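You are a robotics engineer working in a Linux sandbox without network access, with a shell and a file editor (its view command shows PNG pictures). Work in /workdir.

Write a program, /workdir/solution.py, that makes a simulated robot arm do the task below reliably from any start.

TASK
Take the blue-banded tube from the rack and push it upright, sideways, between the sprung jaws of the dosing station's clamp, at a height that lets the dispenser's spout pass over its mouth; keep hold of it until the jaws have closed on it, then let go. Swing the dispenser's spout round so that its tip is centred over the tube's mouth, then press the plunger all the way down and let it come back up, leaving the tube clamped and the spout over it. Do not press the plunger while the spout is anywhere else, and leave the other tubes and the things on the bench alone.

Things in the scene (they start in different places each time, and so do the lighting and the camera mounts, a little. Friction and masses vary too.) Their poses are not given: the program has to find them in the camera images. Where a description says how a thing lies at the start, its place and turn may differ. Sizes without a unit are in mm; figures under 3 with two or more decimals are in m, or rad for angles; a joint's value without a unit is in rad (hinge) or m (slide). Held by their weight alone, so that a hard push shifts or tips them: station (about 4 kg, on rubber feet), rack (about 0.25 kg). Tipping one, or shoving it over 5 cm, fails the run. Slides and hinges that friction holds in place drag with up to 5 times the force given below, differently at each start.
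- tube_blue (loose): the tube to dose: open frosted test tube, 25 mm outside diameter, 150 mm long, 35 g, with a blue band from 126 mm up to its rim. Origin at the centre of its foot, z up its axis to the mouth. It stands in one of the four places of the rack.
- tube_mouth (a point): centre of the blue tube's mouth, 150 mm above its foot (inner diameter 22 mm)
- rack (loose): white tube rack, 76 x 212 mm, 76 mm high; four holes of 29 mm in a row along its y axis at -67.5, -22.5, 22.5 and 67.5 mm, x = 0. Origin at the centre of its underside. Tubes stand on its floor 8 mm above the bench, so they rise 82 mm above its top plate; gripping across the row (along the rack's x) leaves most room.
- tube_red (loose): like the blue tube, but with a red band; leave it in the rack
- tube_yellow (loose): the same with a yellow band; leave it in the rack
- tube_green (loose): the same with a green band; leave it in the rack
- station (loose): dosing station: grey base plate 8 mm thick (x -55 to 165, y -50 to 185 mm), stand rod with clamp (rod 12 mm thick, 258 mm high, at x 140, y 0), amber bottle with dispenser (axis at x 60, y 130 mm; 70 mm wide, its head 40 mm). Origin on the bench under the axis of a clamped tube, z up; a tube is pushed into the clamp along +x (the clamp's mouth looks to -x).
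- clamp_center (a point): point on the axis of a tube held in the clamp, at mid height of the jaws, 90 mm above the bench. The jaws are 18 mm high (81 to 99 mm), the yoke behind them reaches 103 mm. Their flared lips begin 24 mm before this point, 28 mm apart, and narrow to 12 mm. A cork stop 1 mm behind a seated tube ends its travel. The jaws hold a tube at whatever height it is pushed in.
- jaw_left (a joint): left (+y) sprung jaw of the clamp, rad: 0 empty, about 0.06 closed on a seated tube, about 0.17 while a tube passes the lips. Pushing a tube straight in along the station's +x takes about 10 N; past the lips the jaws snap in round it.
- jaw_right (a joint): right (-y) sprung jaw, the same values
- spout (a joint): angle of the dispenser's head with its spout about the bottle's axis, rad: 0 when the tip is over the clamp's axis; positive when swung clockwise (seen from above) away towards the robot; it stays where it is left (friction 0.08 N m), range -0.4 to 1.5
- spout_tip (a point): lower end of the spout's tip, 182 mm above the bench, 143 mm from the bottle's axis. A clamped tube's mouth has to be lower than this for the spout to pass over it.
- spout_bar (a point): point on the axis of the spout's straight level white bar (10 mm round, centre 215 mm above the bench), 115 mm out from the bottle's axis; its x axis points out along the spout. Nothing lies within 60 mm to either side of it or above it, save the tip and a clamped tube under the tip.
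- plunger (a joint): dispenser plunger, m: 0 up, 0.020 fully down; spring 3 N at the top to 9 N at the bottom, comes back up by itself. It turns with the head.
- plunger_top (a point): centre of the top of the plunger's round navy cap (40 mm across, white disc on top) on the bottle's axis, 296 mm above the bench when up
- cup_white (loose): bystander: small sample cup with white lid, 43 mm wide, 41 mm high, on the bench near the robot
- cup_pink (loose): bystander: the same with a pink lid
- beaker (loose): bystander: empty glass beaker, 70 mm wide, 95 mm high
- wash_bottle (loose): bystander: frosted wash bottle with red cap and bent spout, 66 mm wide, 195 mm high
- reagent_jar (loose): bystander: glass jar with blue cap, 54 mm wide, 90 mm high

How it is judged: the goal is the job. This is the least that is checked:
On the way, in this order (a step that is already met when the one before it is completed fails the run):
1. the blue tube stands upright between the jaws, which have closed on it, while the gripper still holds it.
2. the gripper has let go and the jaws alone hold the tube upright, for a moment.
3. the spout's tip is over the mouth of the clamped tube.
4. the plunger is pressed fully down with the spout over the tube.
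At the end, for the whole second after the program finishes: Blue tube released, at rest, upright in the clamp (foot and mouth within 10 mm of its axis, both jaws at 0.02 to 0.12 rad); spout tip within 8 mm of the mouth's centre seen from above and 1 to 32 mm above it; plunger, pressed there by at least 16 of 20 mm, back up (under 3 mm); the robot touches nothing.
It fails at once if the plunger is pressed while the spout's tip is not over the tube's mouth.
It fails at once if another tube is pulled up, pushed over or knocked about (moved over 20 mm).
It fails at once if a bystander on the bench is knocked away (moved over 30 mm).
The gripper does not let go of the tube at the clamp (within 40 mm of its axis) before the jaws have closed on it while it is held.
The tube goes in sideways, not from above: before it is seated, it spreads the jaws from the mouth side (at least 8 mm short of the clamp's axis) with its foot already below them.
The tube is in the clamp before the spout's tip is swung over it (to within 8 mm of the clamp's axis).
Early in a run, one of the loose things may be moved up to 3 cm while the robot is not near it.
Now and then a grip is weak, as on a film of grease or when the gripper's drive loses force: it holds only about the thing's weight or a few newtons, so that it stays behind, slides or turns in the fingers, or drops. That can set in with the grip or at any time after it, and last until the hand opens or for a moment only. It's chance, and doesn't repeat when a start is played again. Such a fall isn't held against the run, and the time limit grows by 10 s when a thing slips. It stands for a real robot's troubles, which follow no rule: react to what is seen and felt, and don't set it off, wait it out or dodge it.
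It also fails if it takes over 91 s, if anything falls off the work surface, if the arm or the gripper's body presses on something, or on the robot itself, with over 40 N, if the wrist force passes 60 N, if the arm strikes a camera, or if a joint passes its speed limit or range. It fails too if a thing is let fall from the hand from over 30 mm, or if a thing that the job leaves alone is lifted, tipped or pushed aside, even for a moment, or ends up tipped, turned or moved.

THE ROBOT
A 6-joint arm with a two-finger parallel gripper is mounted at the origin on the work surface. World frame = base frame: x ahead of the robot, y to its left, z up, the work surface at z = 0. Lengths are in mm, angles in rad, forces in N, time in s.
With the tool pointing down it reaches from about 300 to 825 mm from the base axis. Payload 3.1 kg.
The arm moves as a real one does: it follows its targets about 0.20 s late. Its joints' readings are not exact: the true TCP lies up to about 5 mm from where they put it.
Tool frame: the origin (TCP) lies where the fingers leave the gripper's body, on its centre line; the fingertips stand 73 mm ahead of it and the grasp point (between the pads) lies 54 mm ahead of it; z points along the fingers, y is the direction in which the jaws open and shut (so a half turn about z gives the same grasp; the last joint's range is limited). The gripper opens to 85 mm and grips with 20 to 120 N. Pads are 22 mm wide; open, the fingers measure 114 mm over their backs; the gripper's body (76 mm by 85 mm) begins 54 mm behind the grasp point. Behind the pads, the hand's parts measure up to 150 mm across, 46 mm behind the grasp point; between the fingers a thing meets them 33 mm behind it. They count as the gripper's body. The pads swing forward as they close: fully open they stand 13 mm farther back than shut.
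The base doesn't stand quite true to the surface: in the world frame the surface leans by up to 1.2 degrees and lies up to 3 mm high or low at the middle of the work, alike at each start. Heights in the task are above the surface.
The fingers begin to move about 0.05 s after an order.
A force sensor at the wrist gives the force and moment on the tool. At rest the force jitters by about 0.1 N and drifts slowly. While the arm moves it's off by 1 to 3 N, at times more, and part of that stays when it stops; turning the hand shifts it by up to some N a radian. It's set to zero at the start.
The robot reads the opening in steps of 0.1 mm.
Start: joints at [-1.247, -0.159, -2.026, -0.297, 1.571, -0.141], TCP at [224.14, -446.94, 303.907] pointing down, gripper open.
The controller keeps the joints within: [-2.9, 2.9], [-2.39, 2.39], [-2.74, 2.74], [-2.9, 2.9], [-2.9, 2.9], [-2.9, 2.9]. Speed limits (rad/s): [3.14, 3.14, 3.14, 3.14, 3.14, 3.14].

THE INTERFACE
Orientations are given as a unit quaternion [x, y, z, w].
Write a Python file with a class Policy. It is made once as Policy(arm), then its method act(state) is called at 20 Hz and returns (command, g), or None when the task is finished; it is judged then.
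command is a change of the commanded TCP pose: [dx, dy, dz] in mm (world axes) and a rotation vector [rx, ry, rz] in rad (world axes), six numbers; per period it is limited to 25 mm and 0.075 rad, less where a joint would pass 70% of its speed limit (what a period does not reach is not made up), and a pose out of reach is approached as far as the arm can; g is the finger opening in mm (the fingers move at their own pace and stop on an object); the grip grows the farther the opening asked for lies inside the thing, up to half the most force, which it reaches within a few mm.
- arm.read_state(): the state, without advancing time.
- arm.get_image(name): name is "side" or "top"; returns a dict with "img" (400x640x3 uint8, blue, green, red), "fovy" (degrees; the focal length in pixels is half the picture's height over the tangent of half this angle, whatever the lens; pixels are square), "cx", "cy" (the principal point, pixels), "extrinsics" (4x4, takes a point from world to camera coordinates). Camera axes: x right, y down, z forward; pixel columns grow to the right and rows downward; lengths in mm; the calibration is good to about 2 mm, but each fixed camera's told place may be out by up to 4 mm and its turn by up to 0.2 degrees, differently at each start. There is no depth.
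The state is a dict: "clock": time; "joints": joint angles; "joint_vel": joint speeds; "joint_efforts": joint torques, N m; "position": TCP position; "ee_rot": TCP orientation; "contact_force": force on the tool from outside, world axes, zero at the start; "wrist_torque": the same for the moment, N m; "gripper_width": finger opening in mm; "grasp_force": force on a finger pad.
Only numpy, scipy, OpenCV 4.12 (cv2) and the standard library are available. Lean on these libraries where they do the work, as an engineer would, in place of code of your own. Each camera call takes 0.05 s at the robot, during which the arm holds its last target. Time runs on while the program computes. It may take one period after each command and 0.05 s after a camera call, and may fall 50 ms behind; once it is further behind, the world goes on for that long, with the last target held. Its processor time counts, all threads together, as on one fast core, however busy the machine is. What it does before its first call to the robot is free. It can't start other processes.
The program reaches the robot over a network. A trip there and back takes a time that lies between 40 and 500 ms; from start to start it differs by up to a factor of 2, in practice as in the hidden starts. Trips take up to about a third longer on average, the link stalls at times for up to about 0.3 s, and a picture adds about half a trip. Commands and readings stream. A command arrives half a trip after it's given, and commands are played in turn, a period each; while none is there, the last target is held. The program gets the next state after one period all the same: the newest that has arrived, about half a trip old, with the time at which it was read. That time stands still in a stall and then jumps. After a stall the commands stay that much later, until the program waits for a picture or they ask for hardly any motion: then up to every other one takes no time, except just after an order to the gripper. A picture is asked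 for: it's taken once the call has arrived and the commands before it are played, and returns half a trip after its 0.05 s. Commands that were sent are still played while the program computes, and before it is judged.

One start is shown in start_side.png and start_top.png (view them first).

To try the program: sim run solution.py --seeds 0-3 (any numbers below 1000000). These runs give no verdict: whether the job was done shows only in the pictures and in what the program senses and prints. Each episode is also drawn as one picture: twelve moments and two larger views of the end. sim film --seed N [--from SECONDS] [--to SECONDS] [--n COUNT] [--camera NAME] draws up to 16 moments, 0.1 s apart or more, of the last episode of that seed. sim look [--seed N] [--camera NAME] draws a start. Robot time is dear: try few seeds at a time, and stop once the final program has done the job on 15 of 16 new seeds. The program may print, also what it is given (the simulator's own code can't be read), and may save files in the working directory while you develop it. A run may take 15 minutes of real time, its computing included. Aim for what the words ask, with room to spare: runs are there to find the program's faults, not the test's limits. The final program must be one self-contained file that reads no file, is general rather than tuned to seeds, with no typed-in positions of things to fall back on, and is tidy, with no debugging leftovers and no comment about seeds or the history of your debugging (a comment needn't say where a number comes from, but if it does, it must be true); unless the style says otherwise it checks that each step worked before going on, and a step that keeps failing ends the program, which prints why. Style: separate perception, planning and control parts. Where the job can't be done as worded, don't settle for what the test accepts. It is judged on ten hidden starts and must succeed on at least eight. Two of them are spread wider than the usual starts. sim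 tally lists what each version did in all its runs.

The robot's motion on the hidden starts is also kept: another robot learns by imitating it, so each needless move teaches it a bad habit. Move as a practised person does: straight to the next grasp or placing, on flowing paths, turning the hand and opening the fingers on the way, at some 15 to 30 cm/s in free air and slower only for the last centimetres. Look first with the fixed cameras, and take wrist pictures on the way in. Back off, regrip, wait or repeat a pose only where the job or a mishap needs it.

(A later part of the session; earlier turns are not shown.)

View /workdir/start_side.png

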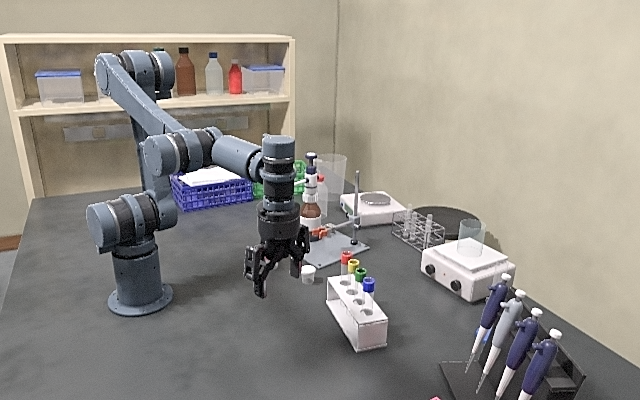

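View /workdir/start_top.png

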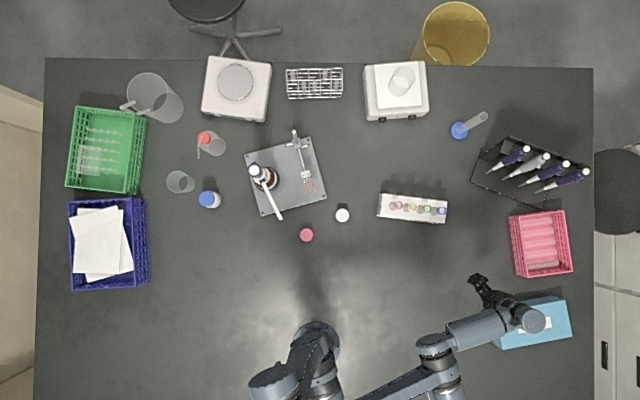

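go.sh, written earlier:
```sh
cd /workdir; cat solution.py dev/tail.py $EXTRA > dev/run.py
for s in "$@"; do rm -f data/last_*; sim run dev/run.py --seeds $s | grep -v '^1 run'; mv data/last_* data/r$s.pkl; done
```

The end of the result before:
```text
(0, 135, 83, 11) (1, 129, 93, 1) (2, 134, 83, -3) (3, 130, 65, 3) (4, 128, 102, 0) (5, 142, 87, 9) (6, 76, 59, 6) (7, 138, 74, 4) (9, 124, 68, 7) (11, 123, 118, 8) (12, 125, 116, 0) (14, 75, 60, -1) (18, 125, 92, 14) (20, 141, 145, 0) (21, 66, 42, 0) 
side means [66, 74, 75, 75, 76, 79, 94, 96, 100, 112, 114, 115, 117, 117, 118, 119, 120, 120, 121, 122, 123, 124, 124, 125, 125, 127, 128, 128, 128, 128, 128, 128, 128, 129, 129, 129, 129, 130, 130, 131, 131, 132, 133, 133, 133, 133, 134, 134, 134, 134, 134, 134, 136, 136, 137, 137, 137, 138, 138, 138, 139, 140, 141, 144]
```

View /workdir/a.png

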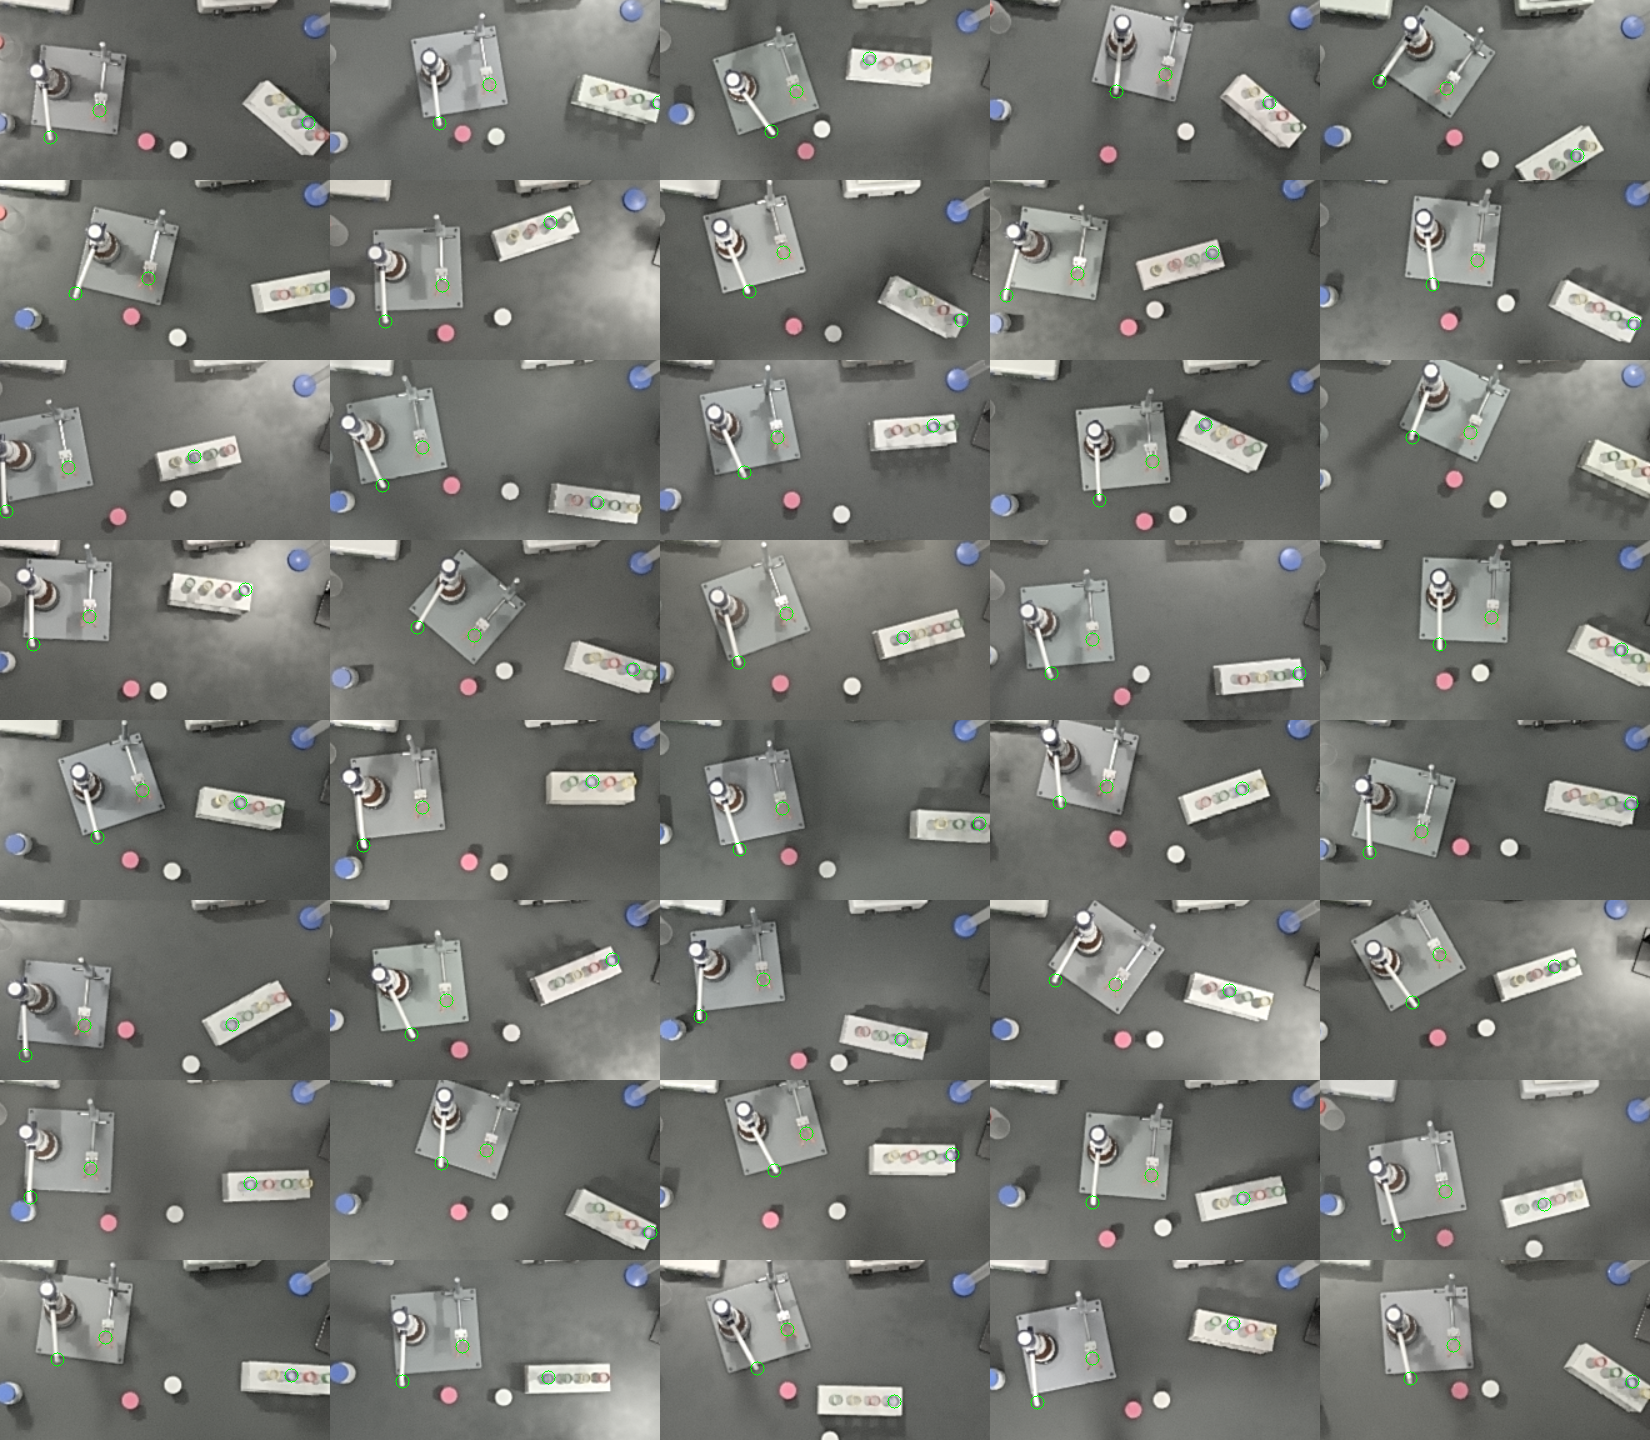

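```bash
cd /workdir; cat > dev/slid.py <<'E'

_c = Job.close_on_tube
def _c2(self):
    h = self.hand
    yield from h.move([h.target + 20 * Z]); yield from h.settle(2)
    yield from _c(self)
Job.close_on_tube = _c2
E
EXTRA=dev/slid.py bash dev/go.sh 13 | grep -v 'drawn\|printed\|survey'; sim run solution.py --seeds 100-107
```

```text
seed 13: ran (23.78 s, 0.12 s of it while the program computed)
  peaks (forces smoothed over 0.04 s; joint_speed as a share of its limit): {'wrist_N': 24.17, 'joint_speed': 0.41}
    2.44 wrist [4. 1. 0.] [0. 0. 3.]
    2.44 rack [0. 0. 0.]
    3.45 close [0.87 0.05 3.41]
    4.64 carry
    7.88 wrist [0.5 1.  0. ] [4. 1. 3.]
    7.88 station [ -6.36 -28.84   0.  ] [ -6.25 -26.84  -0.  ] 0.8125
    10.22 lowered [-0.34 -1.33  8.51] [-1.32  0.8   9.12]
    10.53 push
    12.53 seat -0.5836476826068925 6.224572500026816 -2.307080954557557 [ -0.58  -1.2  168.02]
    12.78 centred -7.225130380006873 0.32833643045459604
    15.77 swing
    19.65 tip 1.598407749692827 [-2.94  1.66 -3.92]
    22.36 press -0.9375273154085448 -20.20987048545385
    Done: spout 1.6 mm off the tube, plunger pressed 20.2 mm
seed 100: ran (19.87 s, 0.17 s of it while the program computed)
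  peaks (forces smoothed over 0.04 s; joint_speed as a share of its limit): {'wrist_N': 21.17, 'joint_speed': 0.45}
  printed:
    Done: spout 2.0 mm off the tube, plunger pressed 20.2 mm
seed 101: ran (21.83 s, 0.11 s of it while the program computed)
  peaks (forces smoothed over 0.04 s; joint_speed as a share of its limit): {'wrist_N': 21.26, 'joint_speed': 0.43}
  printed:
    Done: spout 1.5 mm off the tube, plunger pressed 20.1 mm
seed 102: ran (24.93 s, 0.12 s of it while the program computed)
  peaks (forces smoothed over 0.04 s; joint_speed as a share of its limit): {'wrist_N': 23.69, 'joint_speed': 0.46}
  printed:
    Mishap: weak grip while carrying
    Done: spout 1.3 mm off the tube, plunger pressed 20.1 mm
seed 103: ran (22.42 s, 0.12 s of it while the program computed)
  peaks (forces smoothed over 0.04 s; joint_speed as a share of its limit): {'wrist_N': 22.42, 'joint_speed': 0.45}
  printed:
    Done: spout 1.5 mm off the tube, plunger pressed 20.2 mm
seed 104: ran (20.41 s, 0.11 s of it while the program computed)
  peaks (forces smoothed over 0.04 s; joint_speed as a share of its limit): {'wrist_N': 21.93, 'joint_speed': 0.44}
  printed:
    Done: spout 0.5 mm off the tube, plunger pressed 20.3 mm
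seed 105: ran (21.12 s, 0.11 s of it while the program computed)
  peaks (forces smoothed over 0.04 s; joint_speed as a share of its limit): {'wrist_N': 24.06, 'joint_speed': 0.42}
  printed:
    Done: spout 1.5 mm off the tube, plunger pressed 20.2 mm
seed 106: ran (25.87 s, 0.12 s of it while the program computed)
  peaks (forces smoothed over 0.04 s; joint_speed as a share of its limit): {'wrist_N': 22.14, 'joint_speed': 0.42}
  printed:
    Mishap: weak grip while carrying
    Done: spout 0.0 mm off the tube, plunger pressed 20.3 mm
seed 107: ran (20.24 s, 0.1 s of it while the program computed)
  peaks (forces smoothed over 0.04 s; joint_speed as a share of its limit): {'wrist_N': 21.85, 'joint_speed': 0.45}
  printed:
    Done: spout 0.5 mm off the tube, plunger pressed 20.2 mm
seed 100 drawn, picture: /workdir/pics/film_46_100.png
seed 101 drawn, picture: /workdir/pics/film_46_101.png
seed 102 drawn, picture: /workdir/pics/film_46_102.png
seed 103 drawn, picture: /workdir/pics/film_46_103.png
seed 104 drawn, picture: /workdir/pics/film_46_104.png
seed 105 drawn, picture: /workdir/pics/film_46_105.png
seed 106 drawn, picture: /workdir/pics/film_46_106.png
seed 107 drawn, picture: /workdir/pics/film_46_107.png
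8 run
```

```bash
cd /workdir; sim run solution.py --seeds 108-115 | grep -v "drawn\|printed"; sim tally | tail -2; python3 - <<'E'
import cv2,glob,numpy as np
ims=[]
for s in range(100,116):
    im=cv2.imread(glob.glob(f'pics/film_*_{s}.png')[0])
    c=np.hstack([im[755:955,150:430],im[785:1005,830:1050][:200]])
    c=c.copy();cv2.putText(c,str(s),(2,14),0,.5,(0,255,255));ims.append(c)
for k in range(2): cv2.imwrite('ab'[k]+'.png',cv2.resize(np.vstack([np.hstack(ims[8*k+i:8*k+i+2]) for i in range(0,8,2)]),None,fx=1.9,fy=1.9,interpolation=cv2.INTER_CUBIC))
E
```

View /workdir/a.png

View /workdir/b.png

```text
seed 108: ran (21.53 s, 0.11 s of it while the program computed)
  peaks (forces smoothed over 0.04 s; joint_speed as a share of its limit): {'wrist_N': 21.22, 'joint_speed': 0.45}
    Done: spout 2.9 mm off the tube, plunger pressed 20.2 mm
seed 109: ran (21.94 s, 0.12 s of it while the program computed)
  peaks (forces smoothed over 0.04 s; joint_speed as a share of its limit): {'wrist_N': 22.45, 'joint_speed': 0.44}
    Done: spout 0.5 mm off the tube, plunger pressed 20.2 mm
seed 110: ran (20.07 s, 0.11 s of it while the program computed)
  peaks (forces smoothed over 0.04 s; joint_speed as a share of its limit): {'wrist_N': 21.46, 'joint_speed': 0.43}
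    Done: spout 2.0 mm off the tube, plunger pressed 20.3 mm
seed 111: ran (20.62 s, 0.17 s of it while the program computed)
  peaks (forces smoothed over 0.04 s; joint_speed as a share of its limit): {'wrist_N': 22.99, 'joint_speed': 0.44}
    Done: spout 2.0 mm off the tube, plunger pressed 20.2 mm
seed 112: ran (20.96 s, 0.12 s of it while the program computed)
  peaks (forces smoothed over 0.04 s; joint_speed as a share of its limit): {'wrist_N': 23.76, 'joint_speed': 0.45}
    Done: spout 2.0 mm off the tube, plunger pressed 20.2 mm
seed 113: ran (19.08 s, 0.1 s of it while the program computed)
  peaks (forces smoothed over 0.04 s; joint_speed as a share of its limit): {'wrist_N': 21.89, 'joint_speed': 0.41}
    Done: spout 1.0 mm off the tube, plunger pressed 20.2 mm
seed 114: ran (26.38 s, 0.12 s of it while the program computed)
  peaks (forces smoothed over 0.04 s; joint_speed as a share of its limit): {'wrist_N': 30.79, 'joint_speed': 0.43}
    Mishap: weak grip while carrying
    Done: spout 1.5 mm off the tube, plunger pressed 20.3 mm
seed 115: ran (19.9 s, 0.1 s of it while the program computed)
  peaks (forces smoothed over 0.04 s; joint_speed as a share of its limit): {'wrist_N': 23.88, 'joint_speed': 0.44}
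    Done: spout 2.3 mm off the tube, plunger pressed 20.2 mm
8 run
version 15, dev/run.py: 1 runs, on seeds 13; peak wrist force 24 N, highest fall 0 mm, largest shift of a thing to be left alone 1 mm
version 16, solution.py as it stands: 16 runs, on seeds 100-115; peak wrist force 31 N, highest fall 0 mm, largest shift of a thing to be left alone 3 mm
```

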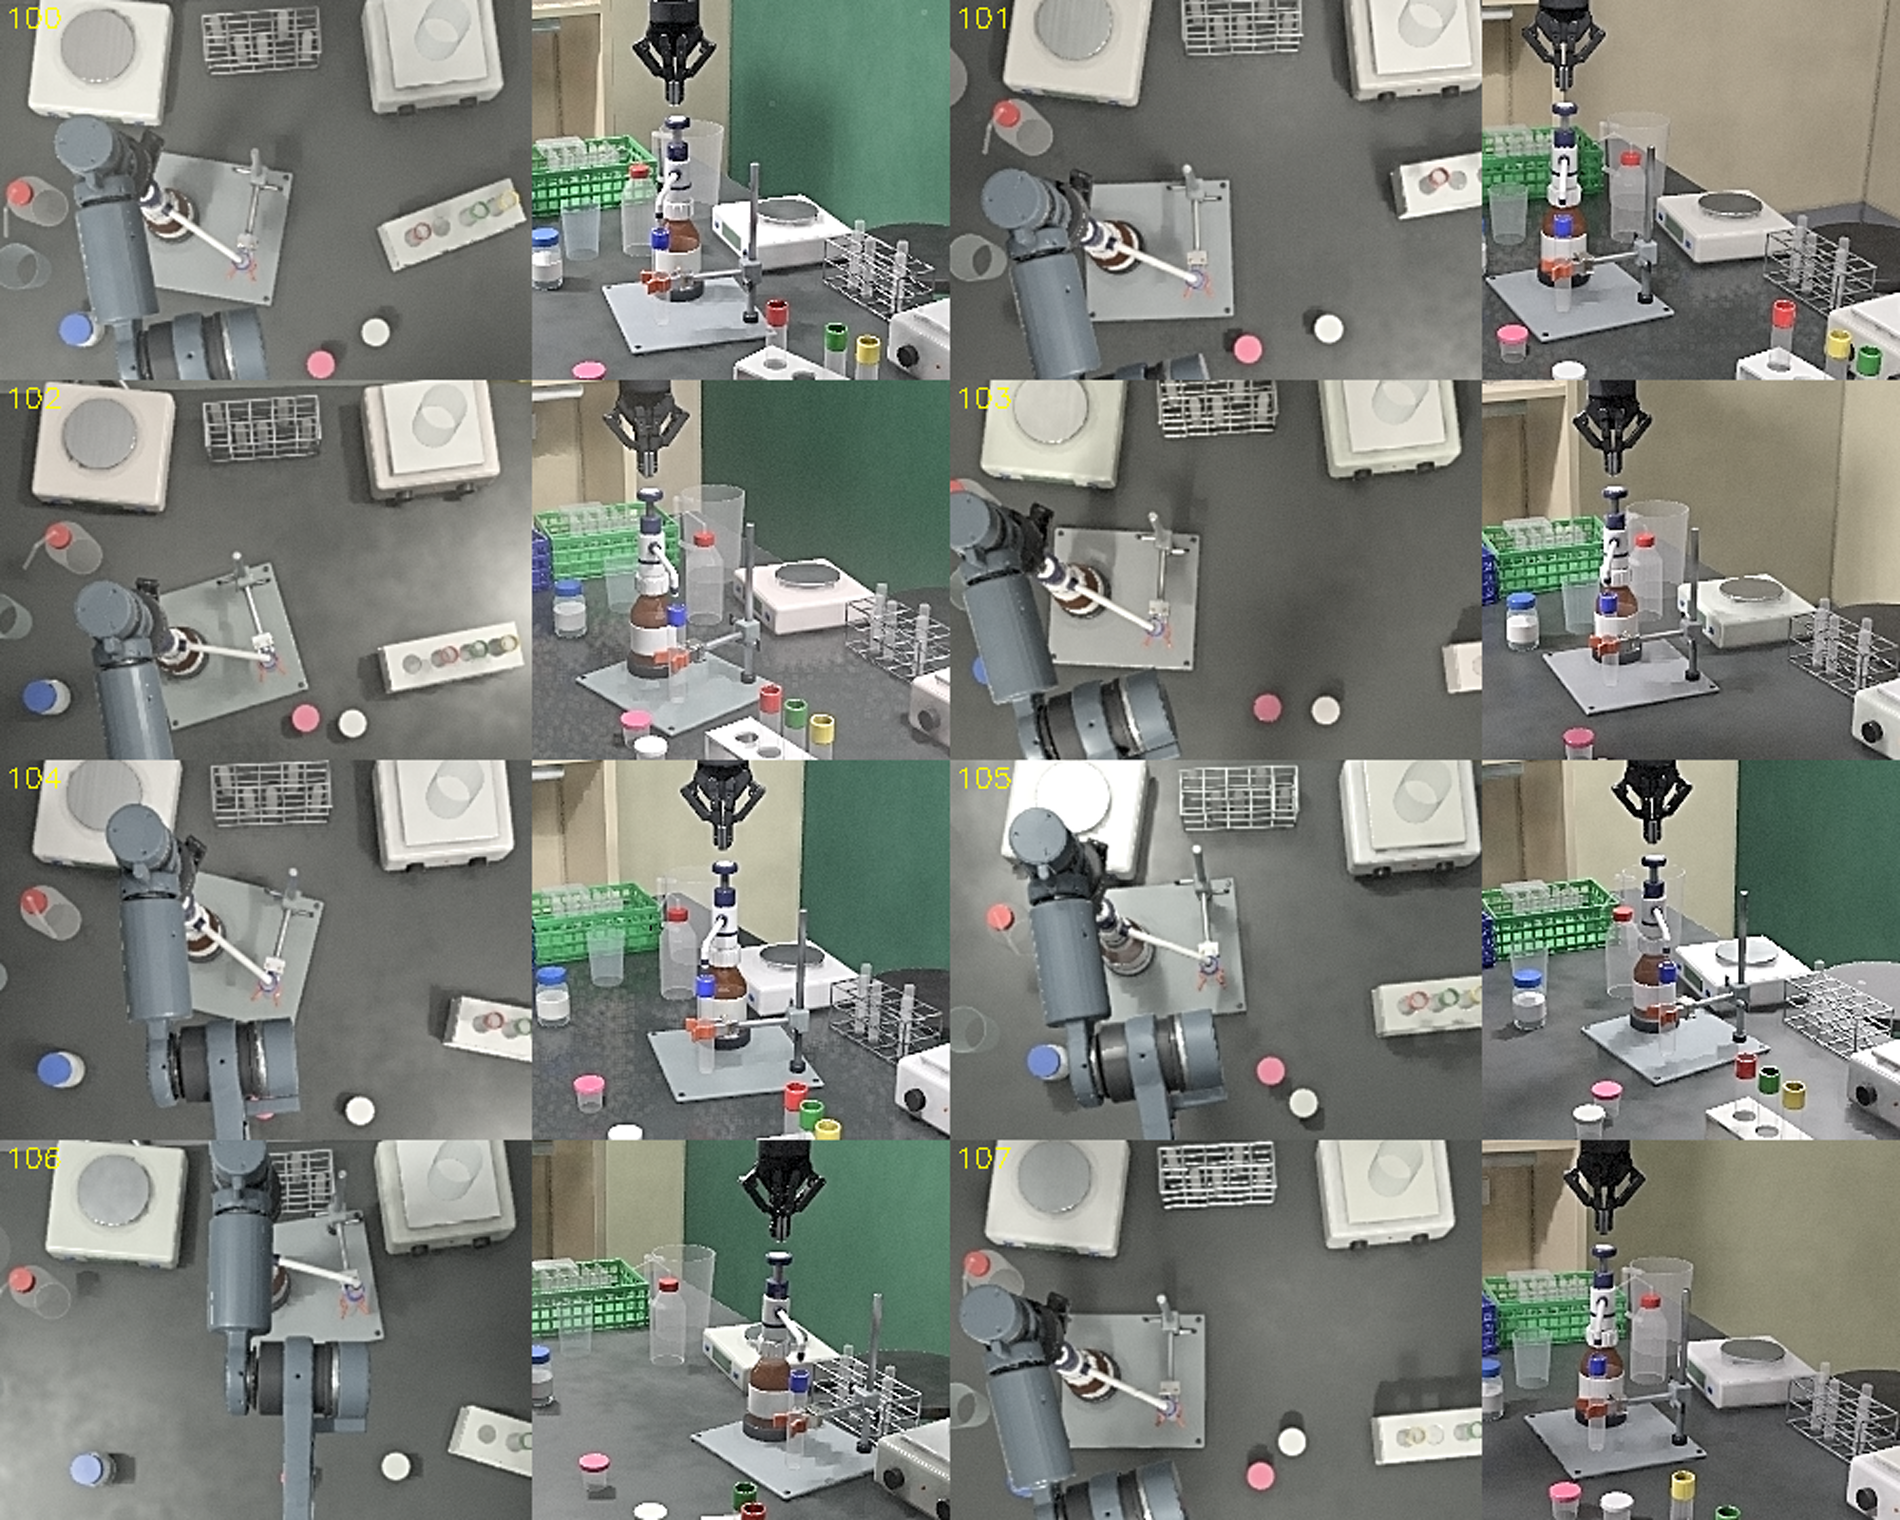

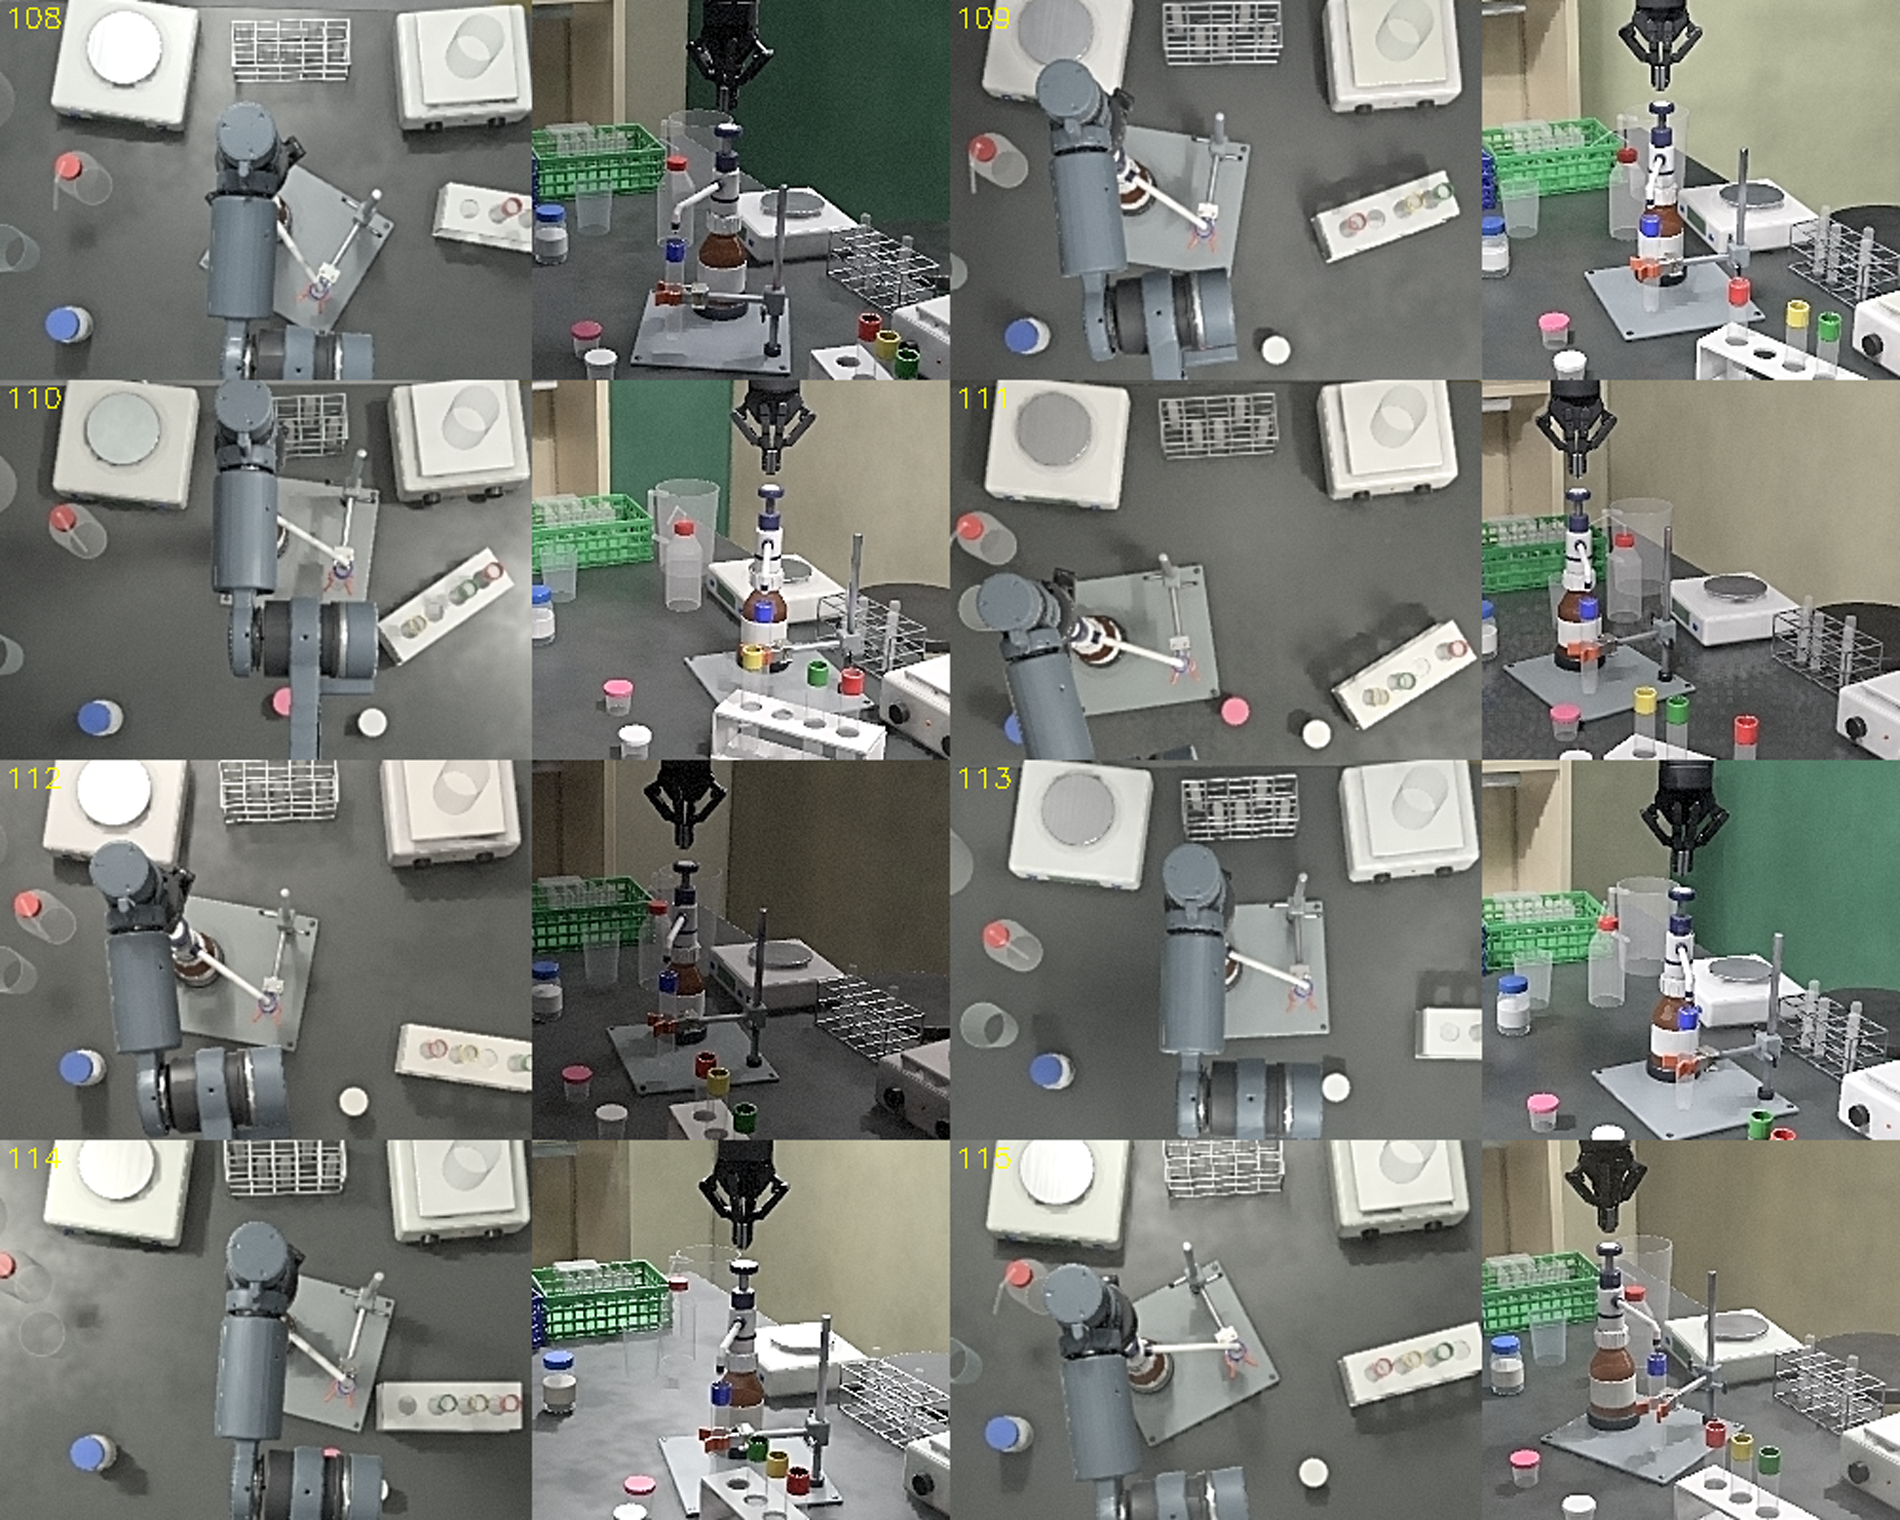

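```bash
cd /workdir; grep -n -i "note(\|seed\|open(\|pickle\|debug" solution.py; grep -n "^import\|^from\|print(" solution.py; sim tally | tail -1
```

```text
8:import cv2
9:import numpy as np
10:from scipy.optimize import least_squares
11:from scipy.spatial.transform import Rotation
599:                print("Mishap:", mishap)
608:                print(f"Done: spout {abs(error) * TIP_RADIUS:.1f} mm off the tube, plunger pressed {stroke:.1f} mm")
1013:            print("Stopped:", failure)
version 16, solution.py as it stands: 16 runs, on seeds 100-115; peak wrist force 31 N, highest fall 0 mm, largest shift of a thing to be left alone 3 mm
```

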